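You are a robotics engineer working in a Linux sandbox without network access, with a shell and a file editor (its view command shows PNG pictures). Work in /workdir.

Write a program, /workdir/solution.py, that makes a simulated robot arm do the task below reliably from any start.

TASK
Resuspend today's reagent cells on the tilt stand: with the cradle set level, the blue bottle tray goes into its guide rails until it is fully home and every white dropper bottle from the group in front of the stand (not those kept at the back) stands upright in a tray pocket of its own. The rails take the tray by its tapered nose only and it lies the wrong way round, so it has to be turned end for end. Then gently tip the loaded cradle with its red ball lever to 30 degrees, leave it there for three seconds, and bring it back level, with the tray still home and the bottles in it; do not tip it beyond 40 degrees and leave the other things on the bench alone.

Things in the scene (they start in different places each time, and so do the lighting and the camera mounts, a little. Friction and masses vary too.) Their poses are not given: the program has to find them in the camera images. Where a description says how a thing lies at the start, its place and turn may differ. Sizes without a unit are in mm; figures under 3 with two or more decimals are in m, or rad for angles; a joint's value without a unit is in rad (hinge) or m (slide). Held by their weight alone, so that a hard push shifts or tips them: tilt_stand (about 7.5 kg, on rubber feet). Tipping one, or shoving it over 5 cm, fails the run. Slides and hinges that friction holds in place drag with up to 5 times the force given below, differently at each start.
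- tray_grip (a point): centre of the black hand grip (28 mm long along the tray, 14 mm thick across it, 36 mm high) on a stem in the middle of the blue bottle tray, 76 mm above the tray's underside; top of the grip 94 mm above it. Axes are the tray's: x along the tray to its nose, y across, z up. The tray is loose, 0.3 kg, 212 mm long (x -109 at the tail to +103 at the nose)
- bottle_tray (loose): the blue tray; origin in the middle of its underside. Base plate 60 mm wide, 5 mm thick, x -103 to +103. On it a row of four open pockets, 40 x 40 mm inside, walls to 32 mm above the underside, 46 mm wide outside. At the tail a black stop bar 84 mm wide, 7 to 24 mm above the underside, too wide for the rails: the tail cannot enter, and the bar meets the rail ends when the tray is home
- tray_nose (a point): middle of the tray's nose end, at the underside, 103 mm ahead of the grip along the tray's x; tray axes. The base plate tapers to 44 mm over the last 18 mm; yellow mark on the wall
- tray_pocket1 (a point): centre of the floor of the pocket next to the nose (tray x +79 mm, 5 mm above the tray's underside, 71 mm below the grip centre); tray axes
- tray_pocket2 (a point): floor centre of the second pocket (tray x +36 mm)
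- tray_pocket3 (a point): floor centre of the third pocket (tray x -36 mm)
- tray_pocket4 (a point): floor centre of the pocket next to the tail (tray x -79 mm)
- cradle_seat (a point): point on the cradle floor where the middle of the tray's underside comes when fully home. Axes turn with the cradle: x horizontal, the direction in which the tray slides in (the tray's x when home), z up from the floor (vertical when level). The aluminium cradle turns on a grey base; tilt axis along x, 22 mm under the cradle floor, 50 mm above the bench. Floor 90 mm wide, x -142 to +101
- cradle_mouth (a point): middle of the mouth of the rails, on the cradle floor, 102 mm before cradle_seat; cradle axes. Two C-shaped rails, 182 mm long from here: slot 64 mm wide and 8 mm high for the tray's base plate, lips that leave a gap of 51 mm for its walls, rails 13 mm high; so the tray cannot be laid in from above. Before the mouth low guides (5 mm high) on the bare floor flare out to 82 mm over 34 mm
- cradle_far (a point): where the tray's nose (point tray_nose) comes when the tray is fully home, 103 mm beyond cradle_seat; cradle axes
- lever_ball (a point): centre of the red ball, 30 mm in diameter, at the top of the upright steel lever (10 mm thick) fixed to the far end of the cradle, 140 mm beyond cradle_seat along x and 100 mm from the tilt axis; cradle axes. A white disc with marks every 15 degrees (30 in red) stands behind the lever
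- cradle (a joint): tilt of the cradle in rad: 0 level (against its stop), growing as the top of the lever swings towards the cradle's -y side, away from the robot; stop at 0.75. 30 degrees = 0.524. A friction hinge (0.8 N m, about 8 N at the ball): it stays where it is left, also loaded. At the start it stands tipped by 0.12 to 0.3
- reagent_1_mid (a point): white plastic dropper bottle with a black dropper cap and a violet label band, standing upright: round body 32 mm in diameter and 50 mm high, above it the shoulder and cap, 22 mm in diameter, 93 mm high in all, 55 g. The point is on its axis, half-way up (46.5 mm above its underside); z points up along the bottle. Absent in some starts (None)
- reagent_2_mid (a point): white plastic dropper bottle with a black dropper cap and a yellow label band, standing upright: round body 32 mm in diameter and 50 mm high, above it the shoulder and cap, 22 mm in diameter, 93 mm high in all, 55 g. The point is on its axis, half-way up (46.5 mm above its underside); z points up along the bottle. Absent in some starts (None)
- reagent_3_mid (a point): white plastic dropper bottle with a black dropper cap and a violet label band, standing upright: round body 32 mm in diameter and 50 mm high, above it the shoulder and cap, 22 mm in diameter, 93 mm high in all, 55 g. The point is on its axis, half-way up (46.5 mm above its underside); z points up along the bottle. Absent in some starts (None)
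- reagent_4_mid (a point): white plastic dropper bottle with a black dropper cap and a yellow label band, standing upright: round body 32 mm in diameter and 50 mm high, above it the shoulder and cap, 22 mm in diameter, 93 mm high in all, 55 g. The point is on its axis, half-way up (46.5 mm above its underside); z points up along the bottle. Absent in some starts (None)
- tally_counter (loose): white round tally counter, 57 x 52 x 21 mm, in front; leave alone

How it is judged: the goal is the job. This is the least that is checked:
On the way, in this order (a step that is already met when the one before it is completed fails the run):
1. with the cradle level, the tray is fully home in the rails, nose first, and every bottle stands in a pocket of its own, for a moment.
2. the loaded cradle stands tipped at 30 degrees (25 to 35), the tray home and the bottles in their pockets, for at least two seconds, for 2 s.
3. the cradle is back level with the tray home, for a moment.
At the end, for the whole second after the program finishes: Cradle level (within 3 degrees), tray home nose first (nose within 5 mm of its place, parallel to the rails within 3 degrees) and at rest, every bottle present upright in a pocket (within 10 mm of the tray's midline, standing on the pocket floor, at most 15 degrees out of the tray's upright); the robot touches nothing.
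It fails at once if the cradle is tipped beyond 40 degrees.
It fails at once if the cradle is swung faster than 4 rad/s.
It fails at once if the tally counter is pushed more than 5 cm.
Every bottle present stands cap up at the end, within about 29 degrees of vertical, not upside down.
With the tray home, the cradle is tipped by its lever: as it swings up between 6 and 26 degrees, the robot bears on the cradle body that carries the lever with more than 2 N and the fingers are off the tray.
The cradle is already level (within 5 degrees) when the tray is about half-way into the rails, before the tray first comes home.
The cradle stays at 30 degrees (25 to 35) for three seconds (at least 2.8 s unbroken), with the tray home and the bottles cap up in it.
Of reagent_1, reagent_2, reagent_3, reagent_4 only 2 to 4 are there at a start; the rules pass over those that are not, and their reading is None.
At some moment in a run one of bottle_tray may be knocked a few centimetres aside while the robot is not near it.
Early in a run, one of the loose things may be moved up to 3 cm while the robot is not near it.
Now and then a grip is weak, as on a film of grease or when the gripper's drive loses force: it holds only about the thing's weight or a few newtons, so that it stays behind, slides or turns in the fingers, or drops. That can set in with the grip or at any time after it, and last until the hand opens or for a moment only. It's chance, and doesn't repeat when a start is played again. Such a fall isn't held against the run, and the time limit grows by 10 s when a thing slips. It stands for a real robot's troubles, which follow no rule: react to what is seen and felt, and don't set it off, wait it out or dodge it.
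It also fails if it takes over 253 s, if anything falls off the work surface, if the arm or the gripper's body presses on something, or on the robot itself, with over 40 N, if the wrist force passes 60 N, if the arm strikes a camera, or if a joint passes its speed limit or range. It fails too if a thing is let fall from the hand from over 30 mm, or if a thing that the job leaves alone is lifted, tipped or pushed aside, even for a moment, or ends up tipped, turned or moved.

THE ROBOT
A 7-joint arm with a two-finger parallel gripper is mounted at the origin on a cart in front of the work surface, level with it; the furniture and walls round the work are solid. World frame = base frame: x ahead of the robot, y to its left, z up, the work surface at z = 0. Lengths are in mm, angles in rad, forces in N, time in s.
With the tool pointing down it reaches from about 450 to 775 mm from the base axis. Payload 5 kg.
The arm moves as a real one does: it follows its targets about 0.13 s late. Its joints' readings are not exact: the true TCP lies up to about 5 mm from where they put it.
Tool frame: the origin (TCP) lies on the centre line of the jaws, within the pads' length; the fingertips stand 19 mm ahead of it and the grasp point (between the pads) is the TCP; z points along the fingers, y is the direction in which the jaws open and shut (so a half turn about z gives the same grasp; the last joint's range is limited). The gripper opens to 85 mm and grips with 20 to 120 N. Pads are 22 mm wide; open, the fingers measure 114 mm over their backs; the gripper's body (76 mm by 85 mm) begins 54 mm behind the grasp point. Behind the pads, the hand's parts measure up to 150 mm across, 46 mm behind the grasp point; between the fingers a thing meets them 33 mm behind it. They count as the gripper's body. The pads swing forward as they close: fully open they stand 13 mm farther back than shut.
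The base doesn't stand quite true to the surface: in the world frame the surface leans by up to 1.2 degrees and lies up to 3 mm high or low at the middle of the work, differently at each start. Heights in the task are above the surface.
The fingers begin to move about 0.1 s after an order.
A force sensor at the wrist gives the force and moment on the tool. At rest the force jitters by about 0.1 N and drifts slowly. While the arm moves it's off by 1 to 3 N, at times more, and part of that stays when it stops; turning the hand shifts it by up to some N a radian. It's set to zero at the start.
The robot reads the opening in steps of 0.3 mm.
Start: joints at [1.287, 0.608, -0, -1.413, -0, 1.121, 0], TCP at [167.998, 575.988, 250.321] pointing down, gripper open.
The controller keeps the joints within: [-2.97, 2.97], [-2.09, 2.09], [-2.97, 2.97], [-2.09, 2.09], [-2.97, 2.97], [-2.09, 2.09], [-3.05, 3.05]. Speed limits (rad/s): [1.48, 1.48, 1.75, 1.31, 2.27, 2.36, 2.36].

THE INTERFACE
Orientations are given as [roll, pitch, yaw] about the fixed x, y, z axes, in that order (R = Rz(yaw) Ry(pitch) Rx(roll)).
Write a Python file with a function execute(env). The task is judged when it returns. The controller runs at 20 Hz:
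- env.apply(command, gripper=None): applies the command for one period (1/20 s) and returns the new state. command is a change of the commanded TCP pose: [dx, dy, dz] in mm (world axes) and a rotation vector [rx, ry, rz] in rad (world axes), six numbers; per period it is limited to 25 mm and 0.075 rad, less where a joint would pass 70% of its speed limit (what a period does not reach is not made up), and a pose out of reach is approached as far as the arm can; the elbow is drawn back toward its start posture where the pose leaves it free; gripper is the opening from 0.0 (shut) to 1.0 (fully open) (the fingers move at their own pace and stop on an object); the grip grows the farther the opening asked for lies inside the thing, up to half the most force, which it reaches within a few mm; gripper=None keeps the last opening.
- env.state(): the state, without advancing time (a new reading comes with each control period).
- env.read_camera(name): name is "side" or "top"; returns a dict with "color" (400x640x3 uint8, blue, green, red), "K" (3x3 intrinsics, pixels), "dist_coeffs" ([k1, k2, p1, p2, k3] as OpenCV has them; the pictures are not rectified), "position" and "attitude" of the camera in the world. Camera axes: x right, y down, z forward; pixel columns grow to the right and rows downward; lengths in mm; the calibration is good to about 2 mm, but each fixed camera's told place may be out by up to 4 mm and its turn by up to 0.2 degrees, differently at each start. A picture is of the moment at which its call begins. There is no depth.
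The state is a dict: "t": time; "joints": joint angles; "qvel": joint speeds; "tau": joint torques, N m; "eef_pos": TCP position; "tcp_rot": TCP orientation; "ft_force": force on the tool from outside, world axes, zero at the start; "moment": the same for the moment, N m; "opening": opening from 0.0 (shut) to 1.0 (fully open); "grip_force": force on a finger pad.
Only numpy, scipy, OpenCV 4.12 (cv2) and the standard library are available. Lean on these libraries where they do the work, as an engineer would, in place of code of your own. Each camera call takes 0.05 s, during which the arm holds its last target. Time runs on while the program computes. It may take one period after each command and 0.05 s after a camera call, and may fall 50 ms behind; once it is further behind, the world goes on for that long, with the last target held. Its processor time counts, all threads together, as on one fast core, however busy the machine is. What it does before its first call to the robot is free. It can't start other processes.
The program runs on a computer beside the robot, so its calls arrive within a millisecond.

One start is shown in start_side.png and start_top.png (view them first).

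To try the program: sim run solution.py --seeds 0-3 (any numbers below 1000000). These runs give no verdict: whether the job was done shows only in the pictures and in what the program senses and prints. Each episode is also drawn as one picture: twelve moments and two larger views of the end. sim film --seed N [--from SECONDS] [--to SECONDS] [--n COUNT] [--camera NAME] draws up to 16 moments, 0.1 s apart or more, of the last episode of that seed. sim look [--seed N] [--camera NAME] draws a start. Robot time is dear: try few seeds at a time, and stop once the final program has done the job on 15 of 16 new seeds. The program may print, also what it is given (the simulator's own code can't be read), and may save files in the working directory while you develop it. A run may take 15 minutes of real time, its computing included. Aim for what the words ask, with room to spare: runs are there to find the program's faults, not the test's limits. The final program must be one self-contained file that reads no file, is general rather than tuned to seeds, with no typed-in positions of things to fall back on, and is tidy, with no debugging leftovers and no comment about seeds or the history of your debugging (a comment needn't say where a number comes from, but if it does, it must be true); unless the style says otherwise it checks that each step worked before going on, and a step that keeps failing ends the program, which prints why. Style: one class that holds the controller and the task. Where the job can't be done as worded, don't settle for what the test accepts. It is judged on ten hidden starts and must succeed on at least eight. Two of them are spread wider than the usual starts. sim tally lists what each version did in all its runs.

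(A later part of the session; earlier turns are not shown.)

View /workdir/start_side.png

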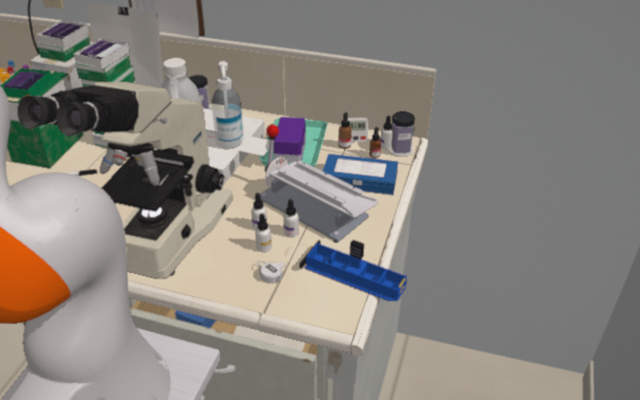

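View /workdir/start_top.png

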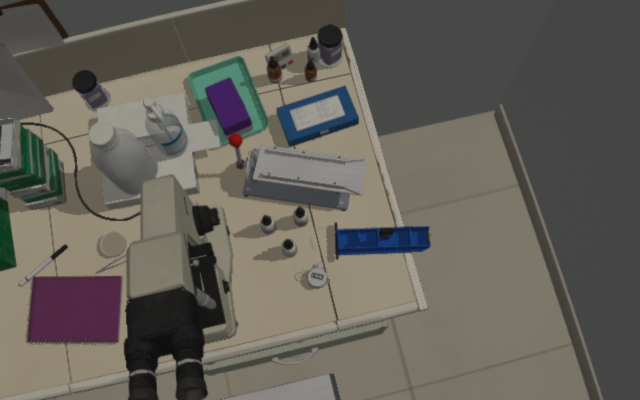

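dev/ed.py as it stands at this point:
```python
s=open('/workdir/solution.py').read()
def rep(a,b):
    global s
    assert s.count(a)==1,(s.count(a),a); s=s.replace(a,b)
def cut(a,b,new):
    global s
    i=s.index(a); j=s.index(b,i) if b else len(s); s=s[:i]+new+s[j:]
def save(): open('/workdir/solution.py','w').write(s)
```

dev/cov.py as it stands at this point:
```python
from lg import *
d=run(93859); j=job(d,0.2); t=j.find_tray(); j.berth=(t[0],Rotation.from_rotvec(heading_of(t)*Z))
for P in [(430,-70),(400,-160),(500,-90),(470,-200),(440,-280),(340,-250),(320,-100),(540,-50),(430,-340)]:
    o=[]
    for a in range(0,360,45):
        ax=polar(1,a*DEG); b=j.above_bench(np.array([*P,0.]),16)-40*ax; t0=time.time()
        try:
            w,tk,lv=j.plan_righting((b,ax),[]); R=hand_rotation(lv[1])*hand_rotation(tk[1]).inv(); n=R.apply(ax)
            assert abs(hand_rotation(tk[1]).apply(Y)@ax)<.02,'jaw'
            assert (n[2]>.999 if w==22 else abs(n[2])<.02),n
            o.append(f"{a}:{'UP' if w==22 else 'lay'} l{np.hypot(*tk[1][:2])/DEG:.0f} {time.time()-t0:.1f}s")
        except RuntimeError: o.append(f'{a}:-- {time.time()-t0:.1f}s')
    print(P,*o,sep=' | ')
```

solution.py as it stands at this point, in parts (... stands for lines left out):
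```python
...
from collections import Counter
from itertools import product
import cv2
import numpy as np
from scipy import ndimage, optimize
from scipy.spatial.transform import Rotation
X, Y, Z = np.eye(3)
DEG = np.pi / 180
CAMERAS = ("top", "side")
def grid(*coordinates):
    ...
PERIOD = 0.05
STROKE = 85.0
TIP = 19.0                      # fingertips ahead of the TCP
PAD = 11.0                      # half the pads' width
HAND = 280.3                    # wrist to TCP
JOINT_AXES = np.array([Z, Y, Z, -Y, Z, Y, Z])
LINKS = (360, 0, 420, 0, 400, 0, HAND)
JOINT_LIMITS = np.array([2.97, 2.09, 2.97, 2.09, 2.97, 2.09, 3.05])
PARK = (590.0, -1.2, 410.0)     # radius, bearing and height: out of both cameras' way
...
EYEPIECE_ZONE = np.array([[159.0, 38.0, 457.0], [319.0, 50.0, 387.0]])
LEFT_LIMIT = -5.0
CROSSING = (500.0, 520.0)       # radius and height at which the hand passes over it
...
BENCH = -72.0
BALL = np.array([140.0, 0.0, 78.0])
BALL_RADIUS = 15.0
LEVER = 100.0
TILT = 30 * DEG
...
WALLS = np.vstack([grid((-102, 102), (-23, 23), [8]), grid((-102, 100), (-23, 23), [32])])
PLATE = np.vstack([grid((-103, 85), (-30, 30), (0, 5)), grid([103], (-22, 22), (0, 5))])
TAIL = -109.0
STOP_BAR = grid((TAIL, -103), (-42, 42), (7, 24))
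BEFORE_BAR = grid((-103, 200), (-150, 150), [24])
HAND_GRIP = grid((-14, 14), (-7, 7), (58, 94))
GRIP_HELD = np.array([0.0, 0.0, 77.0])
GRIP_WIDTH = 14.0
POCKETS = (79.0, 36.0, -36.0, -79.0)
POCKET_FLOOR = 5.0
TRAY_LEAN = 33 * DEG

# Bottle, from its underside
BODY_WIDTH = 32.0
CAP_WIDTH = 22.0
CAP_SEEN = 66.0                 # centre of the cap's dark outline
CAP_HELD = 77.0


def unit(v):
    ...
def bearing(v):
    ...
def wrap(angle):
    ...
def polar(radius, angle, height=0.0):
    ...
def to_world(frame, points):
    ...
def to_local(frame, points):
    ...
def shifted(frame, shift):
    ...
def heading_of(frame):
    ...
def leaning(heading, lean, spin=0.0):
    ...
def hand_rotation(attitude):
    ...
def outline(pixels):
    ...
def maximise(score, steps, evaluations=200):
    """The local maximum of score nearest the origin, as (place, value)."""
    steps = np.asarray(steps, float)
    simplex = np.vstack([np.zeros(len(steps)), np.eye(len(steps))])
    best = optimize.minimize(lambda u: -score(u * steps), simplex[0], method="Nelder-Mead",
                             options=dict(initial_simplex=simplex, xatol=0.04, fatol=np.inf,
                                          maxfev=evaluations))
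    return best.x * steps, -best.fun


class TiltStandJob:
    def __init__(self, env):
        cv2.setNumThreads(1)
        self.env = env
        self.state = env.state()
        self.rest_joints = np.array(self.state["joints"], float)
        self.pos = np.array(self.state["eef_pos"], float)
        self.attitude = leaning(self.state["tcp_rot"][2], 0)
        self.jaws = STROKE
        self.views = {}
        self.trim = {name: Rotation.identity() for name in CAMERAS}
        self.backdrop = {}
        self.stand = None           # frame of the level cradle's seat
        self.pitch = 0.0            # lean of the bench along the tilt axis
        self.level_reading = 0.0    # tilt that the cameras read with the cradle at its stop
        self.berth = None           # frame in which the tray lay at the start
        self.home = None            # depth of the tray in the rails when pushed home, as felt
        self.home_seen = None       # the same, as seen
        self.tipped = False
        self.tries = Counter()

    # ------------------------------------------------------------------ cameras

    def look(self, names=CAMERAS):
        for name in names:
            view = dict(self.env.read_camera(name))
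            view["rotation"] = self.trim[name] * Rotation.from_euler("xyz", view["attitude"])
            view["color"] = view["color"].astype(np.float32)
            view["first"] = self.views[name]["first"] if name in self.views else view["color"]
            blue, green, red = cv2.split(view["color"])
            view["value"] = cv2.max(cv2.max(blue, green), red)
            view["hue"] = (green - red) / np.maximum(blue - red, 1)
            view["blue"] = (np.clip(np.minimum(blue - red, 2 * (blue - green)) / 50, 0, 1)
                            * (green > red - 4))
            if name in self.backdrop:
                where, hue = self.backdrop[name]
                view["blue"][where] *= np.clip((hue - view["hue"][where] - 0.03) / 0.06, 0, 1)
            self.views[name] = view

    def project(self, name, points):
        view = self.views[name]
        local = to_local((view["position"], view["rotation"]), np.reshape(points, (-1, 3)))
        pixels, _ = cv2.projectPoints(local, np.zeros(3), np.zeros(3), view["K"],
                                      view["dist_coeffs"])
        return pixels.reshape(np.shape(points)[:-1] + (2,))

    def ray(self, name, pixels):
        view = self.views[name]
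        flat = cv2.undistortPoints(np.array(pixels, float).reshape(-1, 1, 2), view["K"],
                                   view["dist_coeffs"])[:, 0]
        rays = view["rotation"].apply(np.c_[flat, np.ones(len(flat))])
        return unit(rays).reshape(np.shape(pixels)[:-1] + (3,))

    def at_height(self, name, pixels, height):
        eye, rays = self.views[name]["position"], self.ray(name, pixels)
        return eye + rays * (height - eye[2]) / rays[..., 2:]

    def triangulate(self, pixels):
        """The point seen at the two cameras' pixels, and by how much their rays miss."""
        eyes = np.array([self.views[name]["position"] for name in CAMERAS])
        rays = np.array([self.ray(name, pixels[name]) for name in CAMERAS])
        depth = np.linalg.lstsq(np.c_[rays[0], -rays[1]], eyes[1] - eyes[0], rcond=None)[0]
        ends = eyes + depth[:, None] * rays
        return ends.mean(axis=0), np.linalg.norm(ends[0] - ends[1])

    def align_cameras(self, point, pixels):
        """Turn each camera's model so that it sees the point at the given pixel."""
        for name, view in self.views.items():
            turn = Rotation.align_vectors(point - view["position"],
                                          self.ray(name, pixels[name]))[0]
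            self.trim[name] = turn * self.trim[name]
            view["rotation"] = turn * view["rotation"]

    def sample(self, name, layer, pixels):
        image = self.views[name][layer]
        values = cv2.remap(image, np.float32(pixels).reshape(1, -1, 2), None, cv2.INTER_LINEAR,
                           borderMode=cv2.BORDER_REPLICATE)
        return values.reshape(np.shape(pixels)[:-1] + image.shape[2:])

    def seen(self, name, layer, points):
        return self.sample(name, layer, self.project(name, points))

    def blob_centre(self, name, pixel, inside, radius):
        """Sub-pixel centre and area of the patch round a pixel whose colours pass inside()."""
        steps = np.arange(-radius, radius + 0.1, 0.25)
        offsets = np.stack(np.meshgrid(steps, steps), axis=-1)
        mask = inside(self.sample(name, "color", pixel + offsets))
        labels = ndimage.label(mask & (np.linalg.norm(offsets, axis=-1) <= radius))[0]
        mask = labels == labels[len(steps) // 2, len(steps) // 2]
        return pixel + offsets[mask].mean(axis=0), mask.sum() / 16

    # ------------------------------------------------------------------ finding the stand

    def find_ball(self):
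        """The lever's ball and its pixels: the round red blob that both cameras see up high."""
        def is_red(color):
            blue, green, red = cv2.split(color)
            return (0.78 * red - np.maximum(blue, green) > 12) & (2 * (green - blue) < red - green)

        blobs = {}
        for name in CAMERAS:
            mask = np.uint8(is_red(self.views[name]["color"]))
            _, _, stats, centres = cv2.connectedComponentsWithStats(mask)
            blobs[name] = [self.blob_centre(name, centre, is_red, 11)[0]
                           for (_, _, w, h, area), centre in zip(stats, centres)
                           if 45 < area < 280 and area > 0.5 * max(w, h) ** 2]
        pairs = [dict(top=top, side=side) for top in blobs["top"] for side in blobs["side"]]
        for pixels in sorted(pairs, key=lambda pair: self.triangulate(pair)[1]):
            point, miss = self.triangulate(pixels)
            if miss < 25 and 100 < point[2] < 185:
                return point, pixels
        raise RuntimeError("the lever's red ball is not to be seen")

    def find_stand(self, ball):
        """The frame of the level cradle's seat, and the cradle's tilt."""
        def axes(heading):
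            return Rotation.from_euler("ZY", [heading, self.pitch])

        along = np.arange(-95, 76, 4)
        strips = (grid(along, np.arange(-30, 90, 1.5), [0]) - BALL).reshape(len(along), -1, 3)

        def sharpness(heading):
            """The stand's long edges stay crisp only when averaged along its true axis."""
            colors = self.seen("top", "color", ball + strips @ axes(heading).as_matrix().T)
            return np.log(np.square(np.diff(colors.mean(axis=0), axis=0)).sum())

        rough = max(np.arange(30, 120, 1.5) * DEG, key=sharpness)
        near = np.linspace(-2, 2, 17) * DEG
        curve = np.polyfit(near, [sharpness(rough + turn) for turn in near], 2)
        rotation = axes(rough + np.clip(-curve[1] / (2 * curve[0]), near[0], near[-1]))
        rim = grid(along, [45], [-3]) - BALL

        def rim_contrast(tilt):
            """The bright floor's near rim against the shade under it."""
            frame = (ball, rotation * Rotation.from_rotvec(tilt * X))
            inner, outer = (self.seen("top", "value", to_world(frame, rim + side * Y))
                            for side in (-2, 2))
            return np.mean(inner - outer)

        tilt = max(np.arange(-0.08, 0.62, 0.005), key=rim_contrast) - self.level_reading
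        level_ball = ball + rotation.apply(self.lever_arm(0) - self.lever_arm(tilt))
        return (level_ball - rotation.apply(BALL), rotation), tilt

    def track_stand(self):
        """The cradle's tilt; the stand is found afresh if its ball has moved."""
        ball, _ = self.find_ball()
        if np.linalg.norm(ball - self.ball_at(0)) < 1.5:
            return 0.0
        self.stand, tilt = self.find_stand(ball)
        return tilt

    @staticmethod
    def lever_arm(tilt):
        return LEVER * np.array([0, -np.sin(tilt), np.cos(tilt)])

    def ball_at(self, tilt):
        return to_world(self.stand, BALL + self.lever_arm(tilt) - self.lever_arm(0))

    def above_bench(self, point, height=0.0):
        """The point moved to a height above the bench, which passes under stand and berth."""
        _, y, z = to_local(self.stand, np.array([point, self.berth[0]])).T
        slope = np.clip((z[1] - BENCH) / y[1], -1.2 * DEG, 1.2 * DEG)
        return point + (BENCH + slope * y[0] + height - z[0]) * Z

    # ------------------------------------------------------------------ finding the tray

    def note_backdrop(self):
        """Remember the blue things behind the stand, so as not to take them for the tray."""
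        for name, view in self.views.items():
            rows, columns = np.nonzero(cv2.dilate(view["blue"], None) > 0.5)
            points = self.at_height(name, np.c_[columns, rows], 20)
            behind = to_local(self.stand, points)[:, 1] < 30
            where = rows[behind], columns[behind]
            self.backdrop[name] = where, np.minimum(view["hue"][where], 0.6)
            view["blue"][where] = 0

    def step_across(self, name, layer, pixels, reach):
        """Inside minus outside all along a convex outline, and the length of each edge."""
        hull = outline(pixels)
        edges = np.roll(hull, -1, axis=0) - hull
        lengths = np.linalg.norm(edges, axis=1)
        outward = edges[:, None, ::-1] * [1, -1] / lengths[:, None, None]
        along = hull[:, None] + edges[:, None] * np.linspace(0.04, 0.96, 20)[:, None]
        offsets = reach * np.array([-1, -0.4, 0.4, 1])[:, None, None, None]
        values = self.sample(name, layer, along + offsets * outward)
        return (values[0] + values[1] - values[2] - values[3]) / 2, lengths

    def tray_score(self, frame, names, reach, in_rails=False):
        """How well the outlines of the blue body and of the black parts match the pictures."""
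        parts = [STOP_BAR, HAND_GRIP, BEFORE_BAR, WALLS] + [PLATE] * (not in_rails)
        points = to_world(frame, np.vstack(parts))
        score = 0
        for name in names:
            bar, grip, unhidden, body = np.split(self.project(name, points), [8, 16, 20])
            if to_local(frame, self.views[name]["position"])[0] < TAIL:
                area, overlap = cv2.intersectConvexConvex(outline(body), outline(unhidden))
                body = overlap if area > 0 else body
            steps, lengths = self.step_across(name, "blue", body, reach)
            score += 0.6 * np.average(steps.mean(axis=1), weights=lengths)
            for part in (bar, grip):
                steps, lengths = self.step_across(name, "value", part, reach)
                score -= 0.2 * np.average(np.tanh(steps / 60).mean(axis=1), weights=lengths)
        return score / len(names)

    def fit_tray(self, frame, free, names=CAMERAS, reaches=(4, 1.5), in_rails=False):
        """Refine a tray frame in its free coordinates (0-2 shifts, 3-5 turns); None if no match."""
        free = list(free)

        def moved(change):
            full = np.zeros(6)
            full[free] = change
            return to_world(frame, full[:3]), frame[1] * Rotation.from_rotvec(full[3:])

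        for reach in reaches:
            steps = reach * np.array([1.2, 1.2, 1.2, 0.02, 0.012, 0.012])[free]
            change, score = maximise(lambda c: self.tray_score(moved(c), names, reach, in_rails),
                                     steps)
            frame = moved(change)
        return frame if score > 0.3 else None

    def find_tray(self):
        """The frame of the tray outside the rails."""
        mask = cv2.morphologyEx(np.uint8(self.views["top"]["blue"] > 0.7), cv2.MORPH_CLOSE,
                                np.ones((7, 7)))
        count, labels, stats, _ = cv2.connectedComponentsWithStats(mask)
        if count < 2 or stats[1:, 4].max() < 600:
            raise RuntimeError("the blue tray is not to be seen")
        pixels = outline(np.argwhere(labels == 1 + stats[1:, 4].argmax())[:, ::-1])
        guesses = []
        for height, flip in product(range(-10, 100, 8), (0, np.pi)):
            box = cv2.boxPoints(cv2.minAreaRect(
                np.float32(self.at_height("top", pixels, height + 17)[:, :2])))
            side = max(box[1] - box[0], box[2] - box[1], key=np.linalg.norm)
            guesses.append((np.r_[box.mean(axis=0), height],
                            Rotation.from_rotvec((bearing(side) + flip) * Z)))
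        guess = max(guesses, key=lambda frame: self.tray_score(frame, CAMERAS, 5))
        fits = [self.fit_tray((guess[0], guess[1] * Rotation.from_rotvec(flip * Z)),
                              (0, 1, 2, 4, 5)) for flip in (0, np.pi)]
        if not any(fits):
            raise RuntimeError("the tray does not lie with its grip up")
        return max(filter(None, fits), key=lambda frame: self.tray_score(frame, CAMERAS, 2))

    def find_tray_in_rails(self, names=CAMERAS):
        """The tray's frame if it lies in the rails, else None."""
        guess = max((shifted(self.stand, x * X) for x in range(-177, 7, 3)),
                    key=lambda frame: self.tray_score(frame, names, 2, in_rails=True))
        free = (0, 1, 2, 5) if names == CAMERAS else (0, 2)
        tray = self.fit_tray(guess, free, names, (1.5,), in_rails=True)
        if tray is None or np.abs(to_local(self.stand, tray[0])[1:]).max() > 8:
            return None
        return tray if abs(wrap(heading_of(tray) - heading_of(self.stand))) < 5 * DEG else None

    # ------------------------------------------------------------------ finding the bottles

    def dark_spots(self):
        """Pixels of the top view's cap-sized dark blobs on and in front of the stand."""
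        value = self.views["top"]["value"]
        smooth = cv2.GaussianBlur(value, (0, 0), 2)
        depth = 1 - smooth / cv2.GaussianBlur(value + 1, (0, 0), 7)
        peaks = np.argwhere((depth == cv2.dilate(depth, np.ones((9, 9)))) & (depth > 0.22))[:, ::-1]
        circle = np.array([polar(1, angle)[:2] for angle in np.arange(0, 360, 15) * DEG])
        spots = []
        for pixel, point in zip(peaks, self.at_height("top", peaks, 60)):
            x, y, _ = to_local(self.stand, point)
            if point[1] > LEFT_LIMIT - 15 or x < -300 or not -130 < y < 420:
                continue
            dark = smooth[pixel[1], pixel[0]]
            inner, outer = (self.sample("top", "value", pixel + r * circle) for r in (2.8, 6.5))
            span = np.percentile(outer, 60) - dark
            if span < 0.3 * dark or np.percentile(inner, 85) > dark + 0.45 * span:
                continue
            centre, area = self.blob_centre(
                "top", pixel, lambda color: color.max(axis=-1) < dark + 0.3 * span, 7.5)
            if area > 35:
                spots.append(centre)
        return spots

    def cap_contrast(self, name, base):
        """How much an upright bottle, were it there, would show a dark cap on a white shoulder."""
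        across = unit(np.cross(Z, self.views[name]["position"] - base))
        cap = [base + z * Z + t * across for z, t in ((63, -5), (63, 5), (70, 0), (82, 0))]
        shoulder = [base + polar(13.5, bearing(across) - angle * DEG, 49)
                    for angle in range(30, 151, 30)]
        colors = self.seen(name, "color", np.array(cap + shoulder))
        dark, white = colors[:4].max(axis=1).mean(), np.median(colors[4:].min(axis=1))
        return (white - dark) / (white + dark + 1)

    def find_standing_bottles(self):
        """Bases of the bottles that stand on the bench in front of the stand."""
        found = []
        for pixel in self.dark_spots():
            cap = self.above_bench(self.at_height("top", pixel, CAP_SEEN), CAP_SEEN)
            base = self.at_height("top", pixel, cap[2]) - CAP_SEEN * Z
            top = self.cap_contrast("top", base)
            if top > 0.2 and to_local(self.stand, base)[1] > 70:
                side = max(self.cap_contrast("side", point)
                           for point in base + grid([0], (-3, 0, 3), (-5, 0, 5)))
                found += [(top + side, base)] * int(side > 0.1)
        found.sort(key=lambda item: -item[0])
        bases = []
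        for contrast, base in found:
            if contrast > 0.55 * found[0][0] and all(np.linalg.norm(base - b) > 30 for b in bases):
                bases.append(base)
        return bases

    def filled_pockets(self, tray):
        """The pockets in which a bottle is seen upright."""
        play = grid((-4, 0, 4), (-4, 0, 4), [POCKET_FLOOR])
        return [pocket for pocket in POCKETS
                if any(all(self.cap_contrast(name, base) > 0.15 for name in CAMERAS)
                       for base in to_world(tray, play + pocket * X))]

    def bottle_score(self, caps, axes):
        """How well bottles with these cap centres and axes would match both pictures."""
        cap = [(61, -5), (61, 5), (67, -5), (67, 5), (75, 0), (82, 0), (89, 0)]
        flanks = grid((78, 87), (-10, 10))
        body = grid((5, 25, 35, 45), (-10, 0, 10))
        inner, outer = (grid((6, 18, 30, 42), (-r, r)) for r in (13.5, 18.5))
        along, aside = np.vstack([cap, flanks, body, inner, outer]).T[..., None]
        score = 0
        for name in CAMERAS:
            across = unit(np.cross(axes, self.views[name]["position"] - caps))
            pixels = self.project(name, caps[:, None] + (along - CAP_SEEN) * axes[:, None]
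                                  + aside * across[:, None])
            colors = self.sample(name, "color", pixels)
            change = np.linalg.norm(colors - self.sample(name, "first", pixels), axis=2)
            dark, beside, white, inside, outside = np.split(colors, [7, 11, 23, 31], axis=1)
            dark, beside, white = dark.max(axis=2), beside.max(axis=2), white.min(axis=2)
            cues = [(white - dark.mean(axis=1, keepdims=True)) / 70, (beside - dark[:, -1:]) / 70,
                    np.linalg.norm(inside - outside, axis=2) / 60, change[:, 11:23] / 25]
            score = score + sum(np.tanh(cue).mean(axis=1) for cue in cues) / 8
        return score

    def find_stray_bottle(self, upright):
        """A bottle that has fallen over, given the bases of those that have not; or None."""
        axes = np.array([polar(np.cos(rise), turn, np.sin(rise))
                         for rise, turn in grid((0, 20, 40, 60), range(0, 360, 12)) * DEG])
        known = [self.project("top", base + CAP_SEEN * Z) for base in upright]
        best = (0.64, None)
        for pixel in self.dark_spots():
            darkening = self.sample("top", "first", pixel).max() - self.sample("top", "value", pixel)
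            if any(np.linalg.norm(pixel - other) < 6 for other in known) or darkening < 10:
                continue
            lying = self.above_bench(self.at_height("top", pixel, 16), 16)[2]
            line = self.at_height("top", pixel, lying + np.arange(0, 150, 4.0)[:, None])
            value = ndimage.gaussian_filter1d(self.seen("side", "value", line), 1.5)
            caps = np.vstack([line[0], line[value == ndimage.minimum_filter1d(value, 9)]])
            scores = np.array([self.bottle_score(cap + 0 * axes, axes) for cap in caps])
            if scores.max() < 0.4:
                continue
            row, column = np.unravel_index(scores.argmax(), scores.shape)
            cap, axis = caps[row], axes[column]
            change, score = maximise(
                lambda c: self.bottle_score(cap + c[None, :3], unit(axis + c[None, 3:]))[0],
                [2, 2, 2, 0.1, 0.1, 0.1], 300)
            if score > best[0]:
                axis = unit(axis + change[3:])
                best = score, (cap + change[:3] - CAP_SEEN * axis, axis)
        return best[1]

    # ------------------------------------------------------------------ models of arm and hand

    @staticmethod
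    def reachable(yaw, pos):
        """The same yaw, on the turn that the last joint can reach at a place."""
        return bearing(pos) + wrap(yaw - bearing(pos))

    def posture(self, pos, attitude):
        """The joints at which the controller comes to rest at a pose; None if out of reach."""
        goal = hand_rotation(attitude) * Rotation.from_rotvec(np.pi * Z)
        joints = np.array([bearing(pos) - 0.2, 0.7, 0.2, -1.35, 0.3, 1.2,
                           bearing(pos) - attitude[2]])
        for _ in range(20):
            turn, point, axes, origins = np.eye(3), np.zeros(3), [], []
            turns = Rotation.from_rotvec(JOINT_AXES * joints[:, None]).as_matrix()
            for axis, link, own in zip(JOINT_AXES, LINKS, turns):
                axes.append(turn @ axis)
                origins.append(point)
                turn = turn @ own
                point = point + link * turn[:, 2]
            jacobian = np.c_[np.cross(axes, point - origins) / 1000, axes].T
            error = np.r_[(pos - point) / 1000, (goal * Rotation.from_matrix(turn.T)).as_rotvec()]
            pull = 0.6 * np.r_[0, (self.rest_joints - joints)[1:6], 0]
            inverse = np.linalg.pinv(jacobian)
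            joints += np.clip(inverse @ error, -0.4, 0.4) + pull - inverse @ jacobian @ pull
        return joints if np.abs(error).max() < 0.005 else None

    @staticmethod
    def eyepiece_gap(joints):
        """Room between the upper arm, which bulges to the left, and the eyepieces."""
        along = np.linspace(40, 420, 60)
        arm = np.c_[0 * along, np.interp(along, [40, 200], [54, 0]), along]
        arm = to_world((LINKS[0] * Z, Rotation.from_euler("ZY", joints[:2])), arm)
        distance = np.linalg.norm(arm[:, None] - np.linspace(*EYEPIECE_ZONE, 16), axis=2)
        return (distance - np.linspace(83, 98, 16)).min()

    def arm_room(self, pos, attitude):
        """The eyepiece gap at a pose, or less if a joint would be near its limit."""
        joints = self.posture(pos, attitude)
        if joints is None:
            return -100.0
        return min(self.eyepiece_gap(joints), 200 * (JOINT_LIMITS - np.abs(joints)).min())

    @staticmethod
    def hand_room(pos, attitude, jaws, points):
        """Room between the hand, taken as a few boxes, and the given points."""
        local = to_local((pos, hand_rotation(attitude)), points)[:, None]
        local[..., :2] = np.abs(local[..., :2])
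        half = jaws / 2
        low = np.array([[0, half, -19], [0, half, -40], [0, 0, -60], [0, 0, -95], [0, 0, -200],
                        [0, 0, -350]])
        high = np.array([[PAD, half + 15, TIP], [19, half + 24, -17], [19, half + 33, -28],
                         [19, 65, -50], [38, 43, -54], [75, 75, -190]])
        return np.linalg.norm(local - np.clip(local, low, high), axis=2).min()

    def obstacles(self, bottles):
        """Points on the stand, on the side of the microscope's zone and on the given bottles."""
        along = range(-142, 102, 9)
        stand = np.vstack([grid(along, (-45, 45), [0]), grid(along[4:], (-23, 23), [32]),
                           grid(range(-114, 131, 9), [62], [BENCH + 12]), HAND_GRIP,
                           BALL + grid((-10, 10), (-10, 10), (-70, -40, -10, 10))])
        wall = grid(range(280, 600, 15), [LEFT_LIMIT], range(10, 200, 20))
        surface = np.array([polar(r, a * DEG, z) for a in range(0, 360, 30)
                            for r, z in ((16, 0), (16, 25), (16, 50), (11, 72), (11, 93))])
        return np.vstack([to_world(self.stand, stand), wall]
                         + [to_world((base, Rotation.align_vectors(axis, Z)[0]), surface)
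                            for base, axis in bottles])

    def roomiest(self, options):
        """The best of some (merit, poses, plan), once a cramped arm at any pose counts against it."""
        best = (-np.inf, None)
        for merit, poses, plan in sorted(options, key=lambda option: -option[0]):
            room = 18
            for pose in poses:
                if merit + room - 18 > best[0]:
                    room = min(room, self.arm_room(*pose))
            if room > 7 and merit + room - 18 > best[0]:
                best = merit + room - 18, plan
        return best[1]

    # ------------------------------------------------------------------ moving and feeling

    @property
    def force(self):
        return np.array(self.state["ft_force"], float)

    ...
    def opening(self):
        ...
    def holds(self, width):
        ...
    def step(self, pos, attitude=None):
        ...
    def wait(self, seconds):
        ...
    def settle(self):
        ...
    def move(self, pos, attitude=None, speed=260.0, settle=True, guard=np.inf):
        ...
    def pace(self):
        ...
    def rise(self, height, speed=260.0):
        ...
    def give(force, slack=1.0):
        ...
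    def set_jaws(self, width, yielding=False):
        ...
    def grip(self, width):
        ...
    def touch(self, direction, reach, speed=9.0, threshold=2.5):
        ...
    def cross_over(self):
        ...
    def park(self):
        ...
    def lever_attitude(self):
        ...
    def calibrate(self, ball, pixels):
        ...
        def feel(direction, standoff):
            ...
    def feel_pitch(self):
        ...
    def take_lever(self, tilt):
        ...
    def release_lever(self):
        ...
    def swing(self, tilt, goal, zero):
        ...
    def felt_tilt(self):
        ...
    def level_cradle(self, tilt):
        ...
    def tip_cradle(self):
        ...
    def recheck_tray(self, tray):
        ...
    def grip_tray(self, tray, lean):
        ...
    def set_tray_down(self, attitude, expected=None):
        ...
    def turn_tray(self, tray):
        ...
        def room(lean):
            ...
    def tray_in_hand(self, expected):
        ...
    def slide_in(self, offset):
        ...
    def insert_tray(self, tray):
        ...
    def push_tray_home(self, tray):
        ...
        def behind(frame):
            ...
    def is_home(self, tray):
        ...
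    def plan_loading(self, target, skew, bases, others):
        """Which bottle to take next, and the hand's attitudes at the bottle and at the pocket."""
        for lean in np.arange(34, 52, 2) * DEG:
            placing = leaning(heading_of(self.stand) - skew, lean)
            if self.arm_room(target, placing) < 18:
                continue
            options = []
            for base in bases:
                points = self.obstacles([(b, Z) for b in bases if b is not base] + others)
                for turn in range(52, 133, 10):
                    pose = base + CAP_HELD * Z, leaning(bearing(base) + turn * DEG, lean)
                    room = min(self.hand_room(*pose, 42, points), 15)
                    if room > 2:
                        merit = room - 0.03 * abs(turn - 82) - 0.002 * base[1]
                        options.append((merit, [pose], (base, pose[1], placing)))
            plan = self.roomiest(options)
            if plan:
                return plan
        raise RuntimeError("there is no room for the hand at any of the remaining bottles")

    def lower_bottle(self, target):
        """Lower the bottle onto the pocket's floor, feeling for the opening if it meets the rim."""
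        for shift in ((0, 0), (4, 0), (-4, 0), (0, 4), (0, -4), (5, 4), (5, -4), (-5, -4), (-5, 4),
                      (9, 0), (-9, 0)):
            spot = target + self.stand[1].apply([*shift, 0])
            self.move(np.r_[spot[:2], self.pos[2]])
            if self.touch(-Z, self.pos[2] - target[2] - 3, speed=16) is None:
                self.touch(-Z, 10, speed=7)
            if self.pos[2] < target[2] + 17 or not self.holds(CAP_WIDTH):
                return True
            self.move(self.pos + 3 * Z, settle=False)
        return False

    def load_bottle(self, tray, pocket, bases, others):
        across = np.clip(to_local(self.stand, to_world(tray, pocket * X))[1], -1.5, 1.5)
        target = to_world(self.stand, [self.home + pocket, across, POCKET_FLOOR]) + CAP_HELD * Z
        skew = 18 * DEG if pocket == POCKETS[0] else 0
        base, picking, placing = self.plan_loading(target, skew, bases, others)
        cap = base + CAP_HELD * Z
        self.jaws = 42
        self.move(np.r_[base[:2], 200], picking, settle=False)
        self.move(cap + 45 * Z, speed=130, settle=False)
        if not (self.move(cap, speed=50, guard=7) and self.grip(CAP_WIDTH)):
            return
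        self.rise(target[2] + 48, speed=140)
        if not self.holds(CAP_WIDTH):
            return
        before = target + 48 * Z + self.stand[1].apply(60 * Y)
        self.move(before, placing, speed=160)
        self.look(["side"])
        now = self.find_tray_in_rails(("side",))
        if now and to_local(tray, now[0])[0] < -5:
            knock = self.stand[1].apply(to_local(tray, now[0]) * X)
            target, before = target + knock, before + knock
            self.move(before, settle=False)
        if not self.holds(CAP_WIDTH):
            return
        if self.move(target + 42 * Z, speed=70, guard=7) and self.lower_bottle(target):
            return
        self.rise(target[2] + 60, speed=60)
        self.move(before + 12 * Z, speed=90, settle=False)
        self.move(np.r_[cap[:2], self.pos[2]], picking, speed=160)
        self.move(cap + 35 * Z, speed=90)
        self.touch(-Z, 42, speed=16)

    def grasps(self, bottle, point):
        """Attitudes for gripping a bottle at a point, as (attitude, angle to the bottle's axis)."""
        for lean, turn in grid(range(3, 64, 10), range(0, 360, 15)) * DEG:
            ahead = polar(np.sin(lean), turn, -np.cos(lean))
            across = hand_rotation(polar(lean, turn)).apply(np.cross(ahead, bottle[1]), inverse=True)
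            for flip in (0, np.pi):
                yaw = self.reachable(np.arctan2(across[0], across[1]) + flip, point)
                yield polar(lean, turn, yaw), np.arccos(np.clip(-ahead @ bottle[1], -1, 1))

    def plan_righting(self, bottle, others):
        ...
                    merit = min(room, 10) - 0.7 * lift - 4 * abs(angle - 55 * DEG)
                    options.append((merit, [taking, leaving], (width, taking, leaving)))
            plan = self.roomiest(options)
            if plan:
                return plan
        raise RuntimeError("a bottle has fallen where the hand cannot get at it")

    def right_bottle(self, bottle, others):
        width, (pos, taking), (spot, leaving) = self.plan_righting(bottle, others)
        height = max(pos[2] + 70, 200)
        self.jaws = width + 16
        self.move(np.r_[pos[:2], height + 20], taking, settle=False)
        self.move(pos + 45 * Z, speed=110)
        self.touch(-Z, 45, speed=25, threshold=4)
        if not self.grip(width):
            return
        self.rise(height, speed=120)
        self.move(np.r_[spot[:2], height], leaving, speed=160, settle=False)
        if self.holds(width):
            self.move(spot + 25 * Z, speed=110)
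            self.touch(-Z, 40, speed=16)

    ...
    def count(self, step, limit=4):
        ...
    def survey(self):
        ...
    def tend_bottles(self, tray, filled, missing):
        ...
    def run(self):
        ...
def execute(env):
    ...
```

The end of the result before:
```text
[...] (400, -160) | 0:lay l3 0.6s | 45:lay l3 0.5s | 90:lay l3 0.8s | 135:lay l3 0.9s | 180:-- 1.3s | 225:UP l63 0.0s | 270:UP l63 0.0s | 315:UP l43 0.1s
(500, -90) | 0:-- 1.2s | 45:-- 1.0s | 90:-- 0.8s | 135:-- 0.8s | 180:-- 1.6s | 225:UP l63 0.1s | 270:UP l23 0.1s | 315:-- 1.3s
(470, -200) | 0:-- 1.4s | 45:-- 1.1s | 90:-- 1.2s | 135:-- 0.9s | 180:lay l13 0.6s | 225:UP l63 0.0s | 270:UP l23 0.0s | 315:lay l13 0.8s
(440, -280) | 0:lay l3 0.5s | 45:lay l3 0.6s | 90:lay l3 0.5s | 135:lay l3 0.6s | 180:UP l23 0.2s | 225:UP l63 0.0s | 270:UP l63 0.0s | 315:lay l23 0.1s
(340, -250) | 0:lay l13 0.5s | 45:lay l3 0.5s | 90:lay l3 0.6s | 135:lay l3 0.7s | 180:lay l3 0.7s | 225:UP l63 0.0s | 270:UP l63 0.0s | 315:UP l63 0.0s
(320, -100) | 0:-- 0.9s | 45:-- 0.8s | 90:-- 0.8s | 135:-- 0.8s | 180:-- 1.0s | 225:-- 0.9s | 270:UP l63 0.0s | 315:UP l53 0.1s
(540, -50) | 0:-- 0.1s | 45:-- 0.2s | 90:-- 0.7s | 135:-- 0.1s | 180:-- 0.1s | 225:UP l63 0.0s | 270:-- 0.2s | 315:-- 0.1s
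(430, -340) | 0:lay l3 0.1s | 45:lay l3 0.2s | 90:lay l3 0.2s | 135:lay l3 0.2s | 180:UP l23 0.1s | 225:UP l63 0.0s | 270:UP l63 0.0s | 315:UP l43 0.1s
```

```bash
cd /workdir/dev; python3 - <<'E'
from ed import *
cut("    def roomiest","    # ------------------------------------------------------------------ moving",'''    def roomiest(self, options):
        """The best plan of some (merit, pose, plan), once a cramped arm counts against it."""
        best = (-np.inf, None)
        for merit, pose, plan in sorted(options, key=lambda option: -option[0]):
            if merit <= best[0]:
                break
            room = self.arm_room(*pose)
            merit -= max(0, 18 - room)
            if room > 7 and merit > best[0]:
                best = merit, plan
        return best[1]

''')
rep("options.append((merit, [pose], (base","options.append((merit, pose, (base")
cut("    def lower_bottle","    def load_bottle",'''    def lower_bottle(self, target):
        """Lower the bottle onto the pocket's floor, feeling for the opening if it meets the rim.

        A bottle that has slid in the fingers stops as early on the floor, but has walls round it.
        """
        for shift in RIM_SEARCH:
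            spot = target + self.stand[1].apply([*shift, 0])
            if not self.move(np.r_[spot[:2], self.pos[2]], speed=15, guard=2):
                self.move(np.r_[target[:2], self.pos[2]])
                self.touch(-Z, 8, speed=7)
                return True
            if self.touch(-Z, self.pos[2] - target[2] - 3, speed=16) is None:
                self.touch(-Z, 10, speed=7)
            if self.pos[2] < target[2] + 20 or not self.holds(CAP_WIDTH):
                return True
            self.move(self.pos + 3 * Z)
            self.wait(0.15)
        return False

''')
rep("POCKET_FLOOR = 5.0\n","POCKET_FLOOR = 5.0\nRIM_SEARCH = ((0, 0), (4, 0), (-4, 0), (0, 5), (0, -5), (5, 7), (5, -7), (-5, -7), (-5, 7),\n              (10, 0), (-10, 0))\n")
rep("            if not self.move(np.r_[spot[:2], self.pos[2]], speed=15, guard=2):","            if any(shift) and not self.move(np.r_[spot[:2], self.pos[2]], speed=15, guard=2):")
rep("self.rise(target[2] + 48, speed=140)","self.rise(target[2] + 58, speed=140)")
rep("before = target + 48 * Z","before = target + 58 * Z")
rep("self.move(target + 42 * Z, speed=70, guard=7)","self.move(target + 56 * Z, speed=70, guard=7)")
rep("self.rise(target[2] + 60, speed=60)","self.rise(before[2] + 12, speed=60)")
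cut("    def grasps","    def right_bottle",'''    def grasps(self, bottle, along, width, others):
        """Hand poses that grip a fallen bottle, as (merit, pose, angle to the bottle's axis)."""
        point, axis = bottle[0] + along * bottle[1], bottle[1]
        points, jaws = self.obstacles(others), width + 13
        tips = grid((-PAD, PAD), (-jaws / 2 - 8, jaws / 2 + 8), [TIP - 2])
        height = point[2] - self.above_bench(point)[2]
        for lean, turn in grid(range(3, 64, 8), range(0, 360, 15)) * DEG:
            tilted = hand_rotation(polar(lean, turn))
            across = np.cross(Z, tilted.apply(axis, inverse=True))
            outward = unit(np.cross(tilted.apply(across), axis))
            angle = np.arccos(np.clip(-tilted.apply(Z) @ axis, -1, 1))
            for flip in (0, np.pi):
                yaw = self.reachable(np.arctan2(across[0], across[1]) + flip, point)
                attitude = polar(lean, turn, yaw)
                lowest = height + hand_rotation(attitude).apply(tips)[:, 2].min()
                back = max(0, 1.5 - lowest) / max(outward[2], 0.1)
                if back > 0.42 * width:
                    continue
                pos = point + back * outward
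                room = min(self.hand_room(pos + z * Z, attitude, jaws, points) for z in (0, 30))
                if room > 2:
                    yield min(room, 10) - 0.5 * back, (pos, attitude), angle

    def plan_righting(self, bottle, others):
        """How to stand a fallen bottle in the tray's berth, or lay it there with its cap to hand.

        Returns the width gripped, and the hand's poses for taking the bottle and for leaving it.
        """
        spot = self.above_bench(to_world(self.berth, -25 * X))
        heading = bearing(spot) + 100 * DEG
        options = []
        for merit, taking, angle in self.grasps(bottle, CAP_HELD - 3, CAP_WIDTH, others):
            if angle < 70 * DEG:
                spin = 0 if hand_rotation(taking[1]).apply(X) @ bottle[1] > 0 else -np.pi
                leaving = spot + (CAP_HELD - 3) * Z, leaning(heading, angle, spin)
                options.append((merit - 4 * abs(angle - 50 * DEG), taking,
                                (CAP_WIDTH, taking, leaving)))
        plan = self.roomiest(options)
        if plan:
            return plan
        taking = self.roomiest([(merit - 6 * abs(angle - np.pi / 2), pose, pose) for
                                merit, pose, angle in self.grasps(bottle, 30, BODY_WIDTH, others)])
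        if taking is None:
            raise RuntimeError("a bottle has fallen where the hand cannot get at it")
        pos, attitude = taking
        height = pos[2] - bottle[0][2] + BODY_WIDTH / 2
        options = []
        for askew in np.arange(-180, 180, 20) * DEG:
            turn = heading + np.pi + askew - bearing(bottle[1])
            leaving = spot + height * Z, polar(np.hypot(*attitude[:2]), bearing(attitude) + turn,
                                               self.reachable(attitude[2] + turn, spot))
            options.append((-6 * abs(askew), leaving, leaving))
        return BODY_WIDTH, taking, self.roomiest(options) or taking

''')
rep("self.jaws = width + 16","self.jaws = width + 13")
save()
E
sed -i 's/{time.time()-t0:.1f}s")$/r{j.arm_room(*tk):.0f},{j.arm_room(*lv):.0f} {time.time()-t0:.1f}s")/' cov.py; python3 cov.py
```

```text
(430, -70) | 0:lay l19 r13,27 0.5s | 45:lay l27 r21,18 0.7s | 90:lay l27 r20,20 0.5s | 135:lay l19 r17,17 0.6s | 180:lay l19 r16,19 0.3s | 225:lay l27 r24,36 0.6s | 270:UP l43 r34,50 0.1s | 315:lay l19 r12,31 0.6s
(400, -160) | 0:lay l11 r17,20 0.7s | 45:lay l11 r17,20 0.7s | 90:lay l11 r19,20 0.5s | 135:lay l11 r18,17 0.7s | 180:lay l11 r17,18 0.8s | 225:UP l59 r24,42 0.1s | 270:UP l43 r41,50 0.1s | 315:UP l27 r17,57 0.1s
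(500, -90) | 0:lay l19 r17,23 0.8s | 45:lay l19 r18,24 0.7s | 90:lay l35 r23,27 0.8s | 135:lay l19 r16,21 0.8s | 180:lay l19 r15,28 1.0s | 225:UP l51 r21,46 0.1s | 270:UP l27 r23,57 0.1s | 315:lay l19 r17,27 1.0s
(470, -200) | 0:lay l11 r18,19 0.7s | 45:lay l11 r19,17 0.4s | 90:lay l11 r18,18 0.6s | 135:lay l11 r17,19 0.8s | 180:lay l19 r18,37 0.9s | 225:UP l43 r47,50 0.1s | 270:lay l19 r20,37 0.6s | 315:lay l11 r17,20 0.8s
(440, -280) | 0:lay l3 r17,14 0.5s | 45:lay l3 r18,12 0.2s | 90:lay l3 r18,13 0.3s | 135:lay l3 r17,16 0.5s | 180:UP l27 r11,57 0.2s | 225:UP l43 r55,50 0.1s | 270:UP l59 r53,42 0.1s | 315:lay l3 r16,17 0.4s
(340, -250) | 0:lay l11 r24,20 0.5s | 45:lay l11 r21,20 0.4s | 90:lay l3 r18,12 0.2s | 135:lay l3 r18,12 0.2s | 180:lay l3 r19,15 0.3s | 225:UP l43 r32,50 0.1s | 270:UP l43 r47,50 0.1s | 315:UP l43 r30,50 0.1s
(320, -100) | 0:-- 1.4s | 45:-- 1.0s | 90:lay l43 r27,16 0.8s | 135:lay l51 r17,23 0.9s | 180:-- 1.1s | 225:-- 1.0s | 270:UP l43 r36,50 0.1s | 315:UP l51 r18,46 0.1s
(540, -50) | 0:-- 0.2s | 45:lay l27 r24,20 0.2s | 90:lay l27 r20,24 1.1s | 135:-- 0.4s | 180:-- 0.2s | 225:UP l43 r24,50 0.1s | 270:lay l35 r21,49 0.4s | 315:-- 0.2s
(430, -340) | 0:lay l3 r23,12 0.3s | 45:lay l3 r25,12 0.2s | 90:lay l3 r24,12 0.3s | 135:lay l3 r21,12 0.3s | 180:UP l27 r17,57 0.2s | 225:UP l43 r56,50 0.1s | 270:UP l43 r50,50 0.1s | 315:UP l43 r45,50 0.1s
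```

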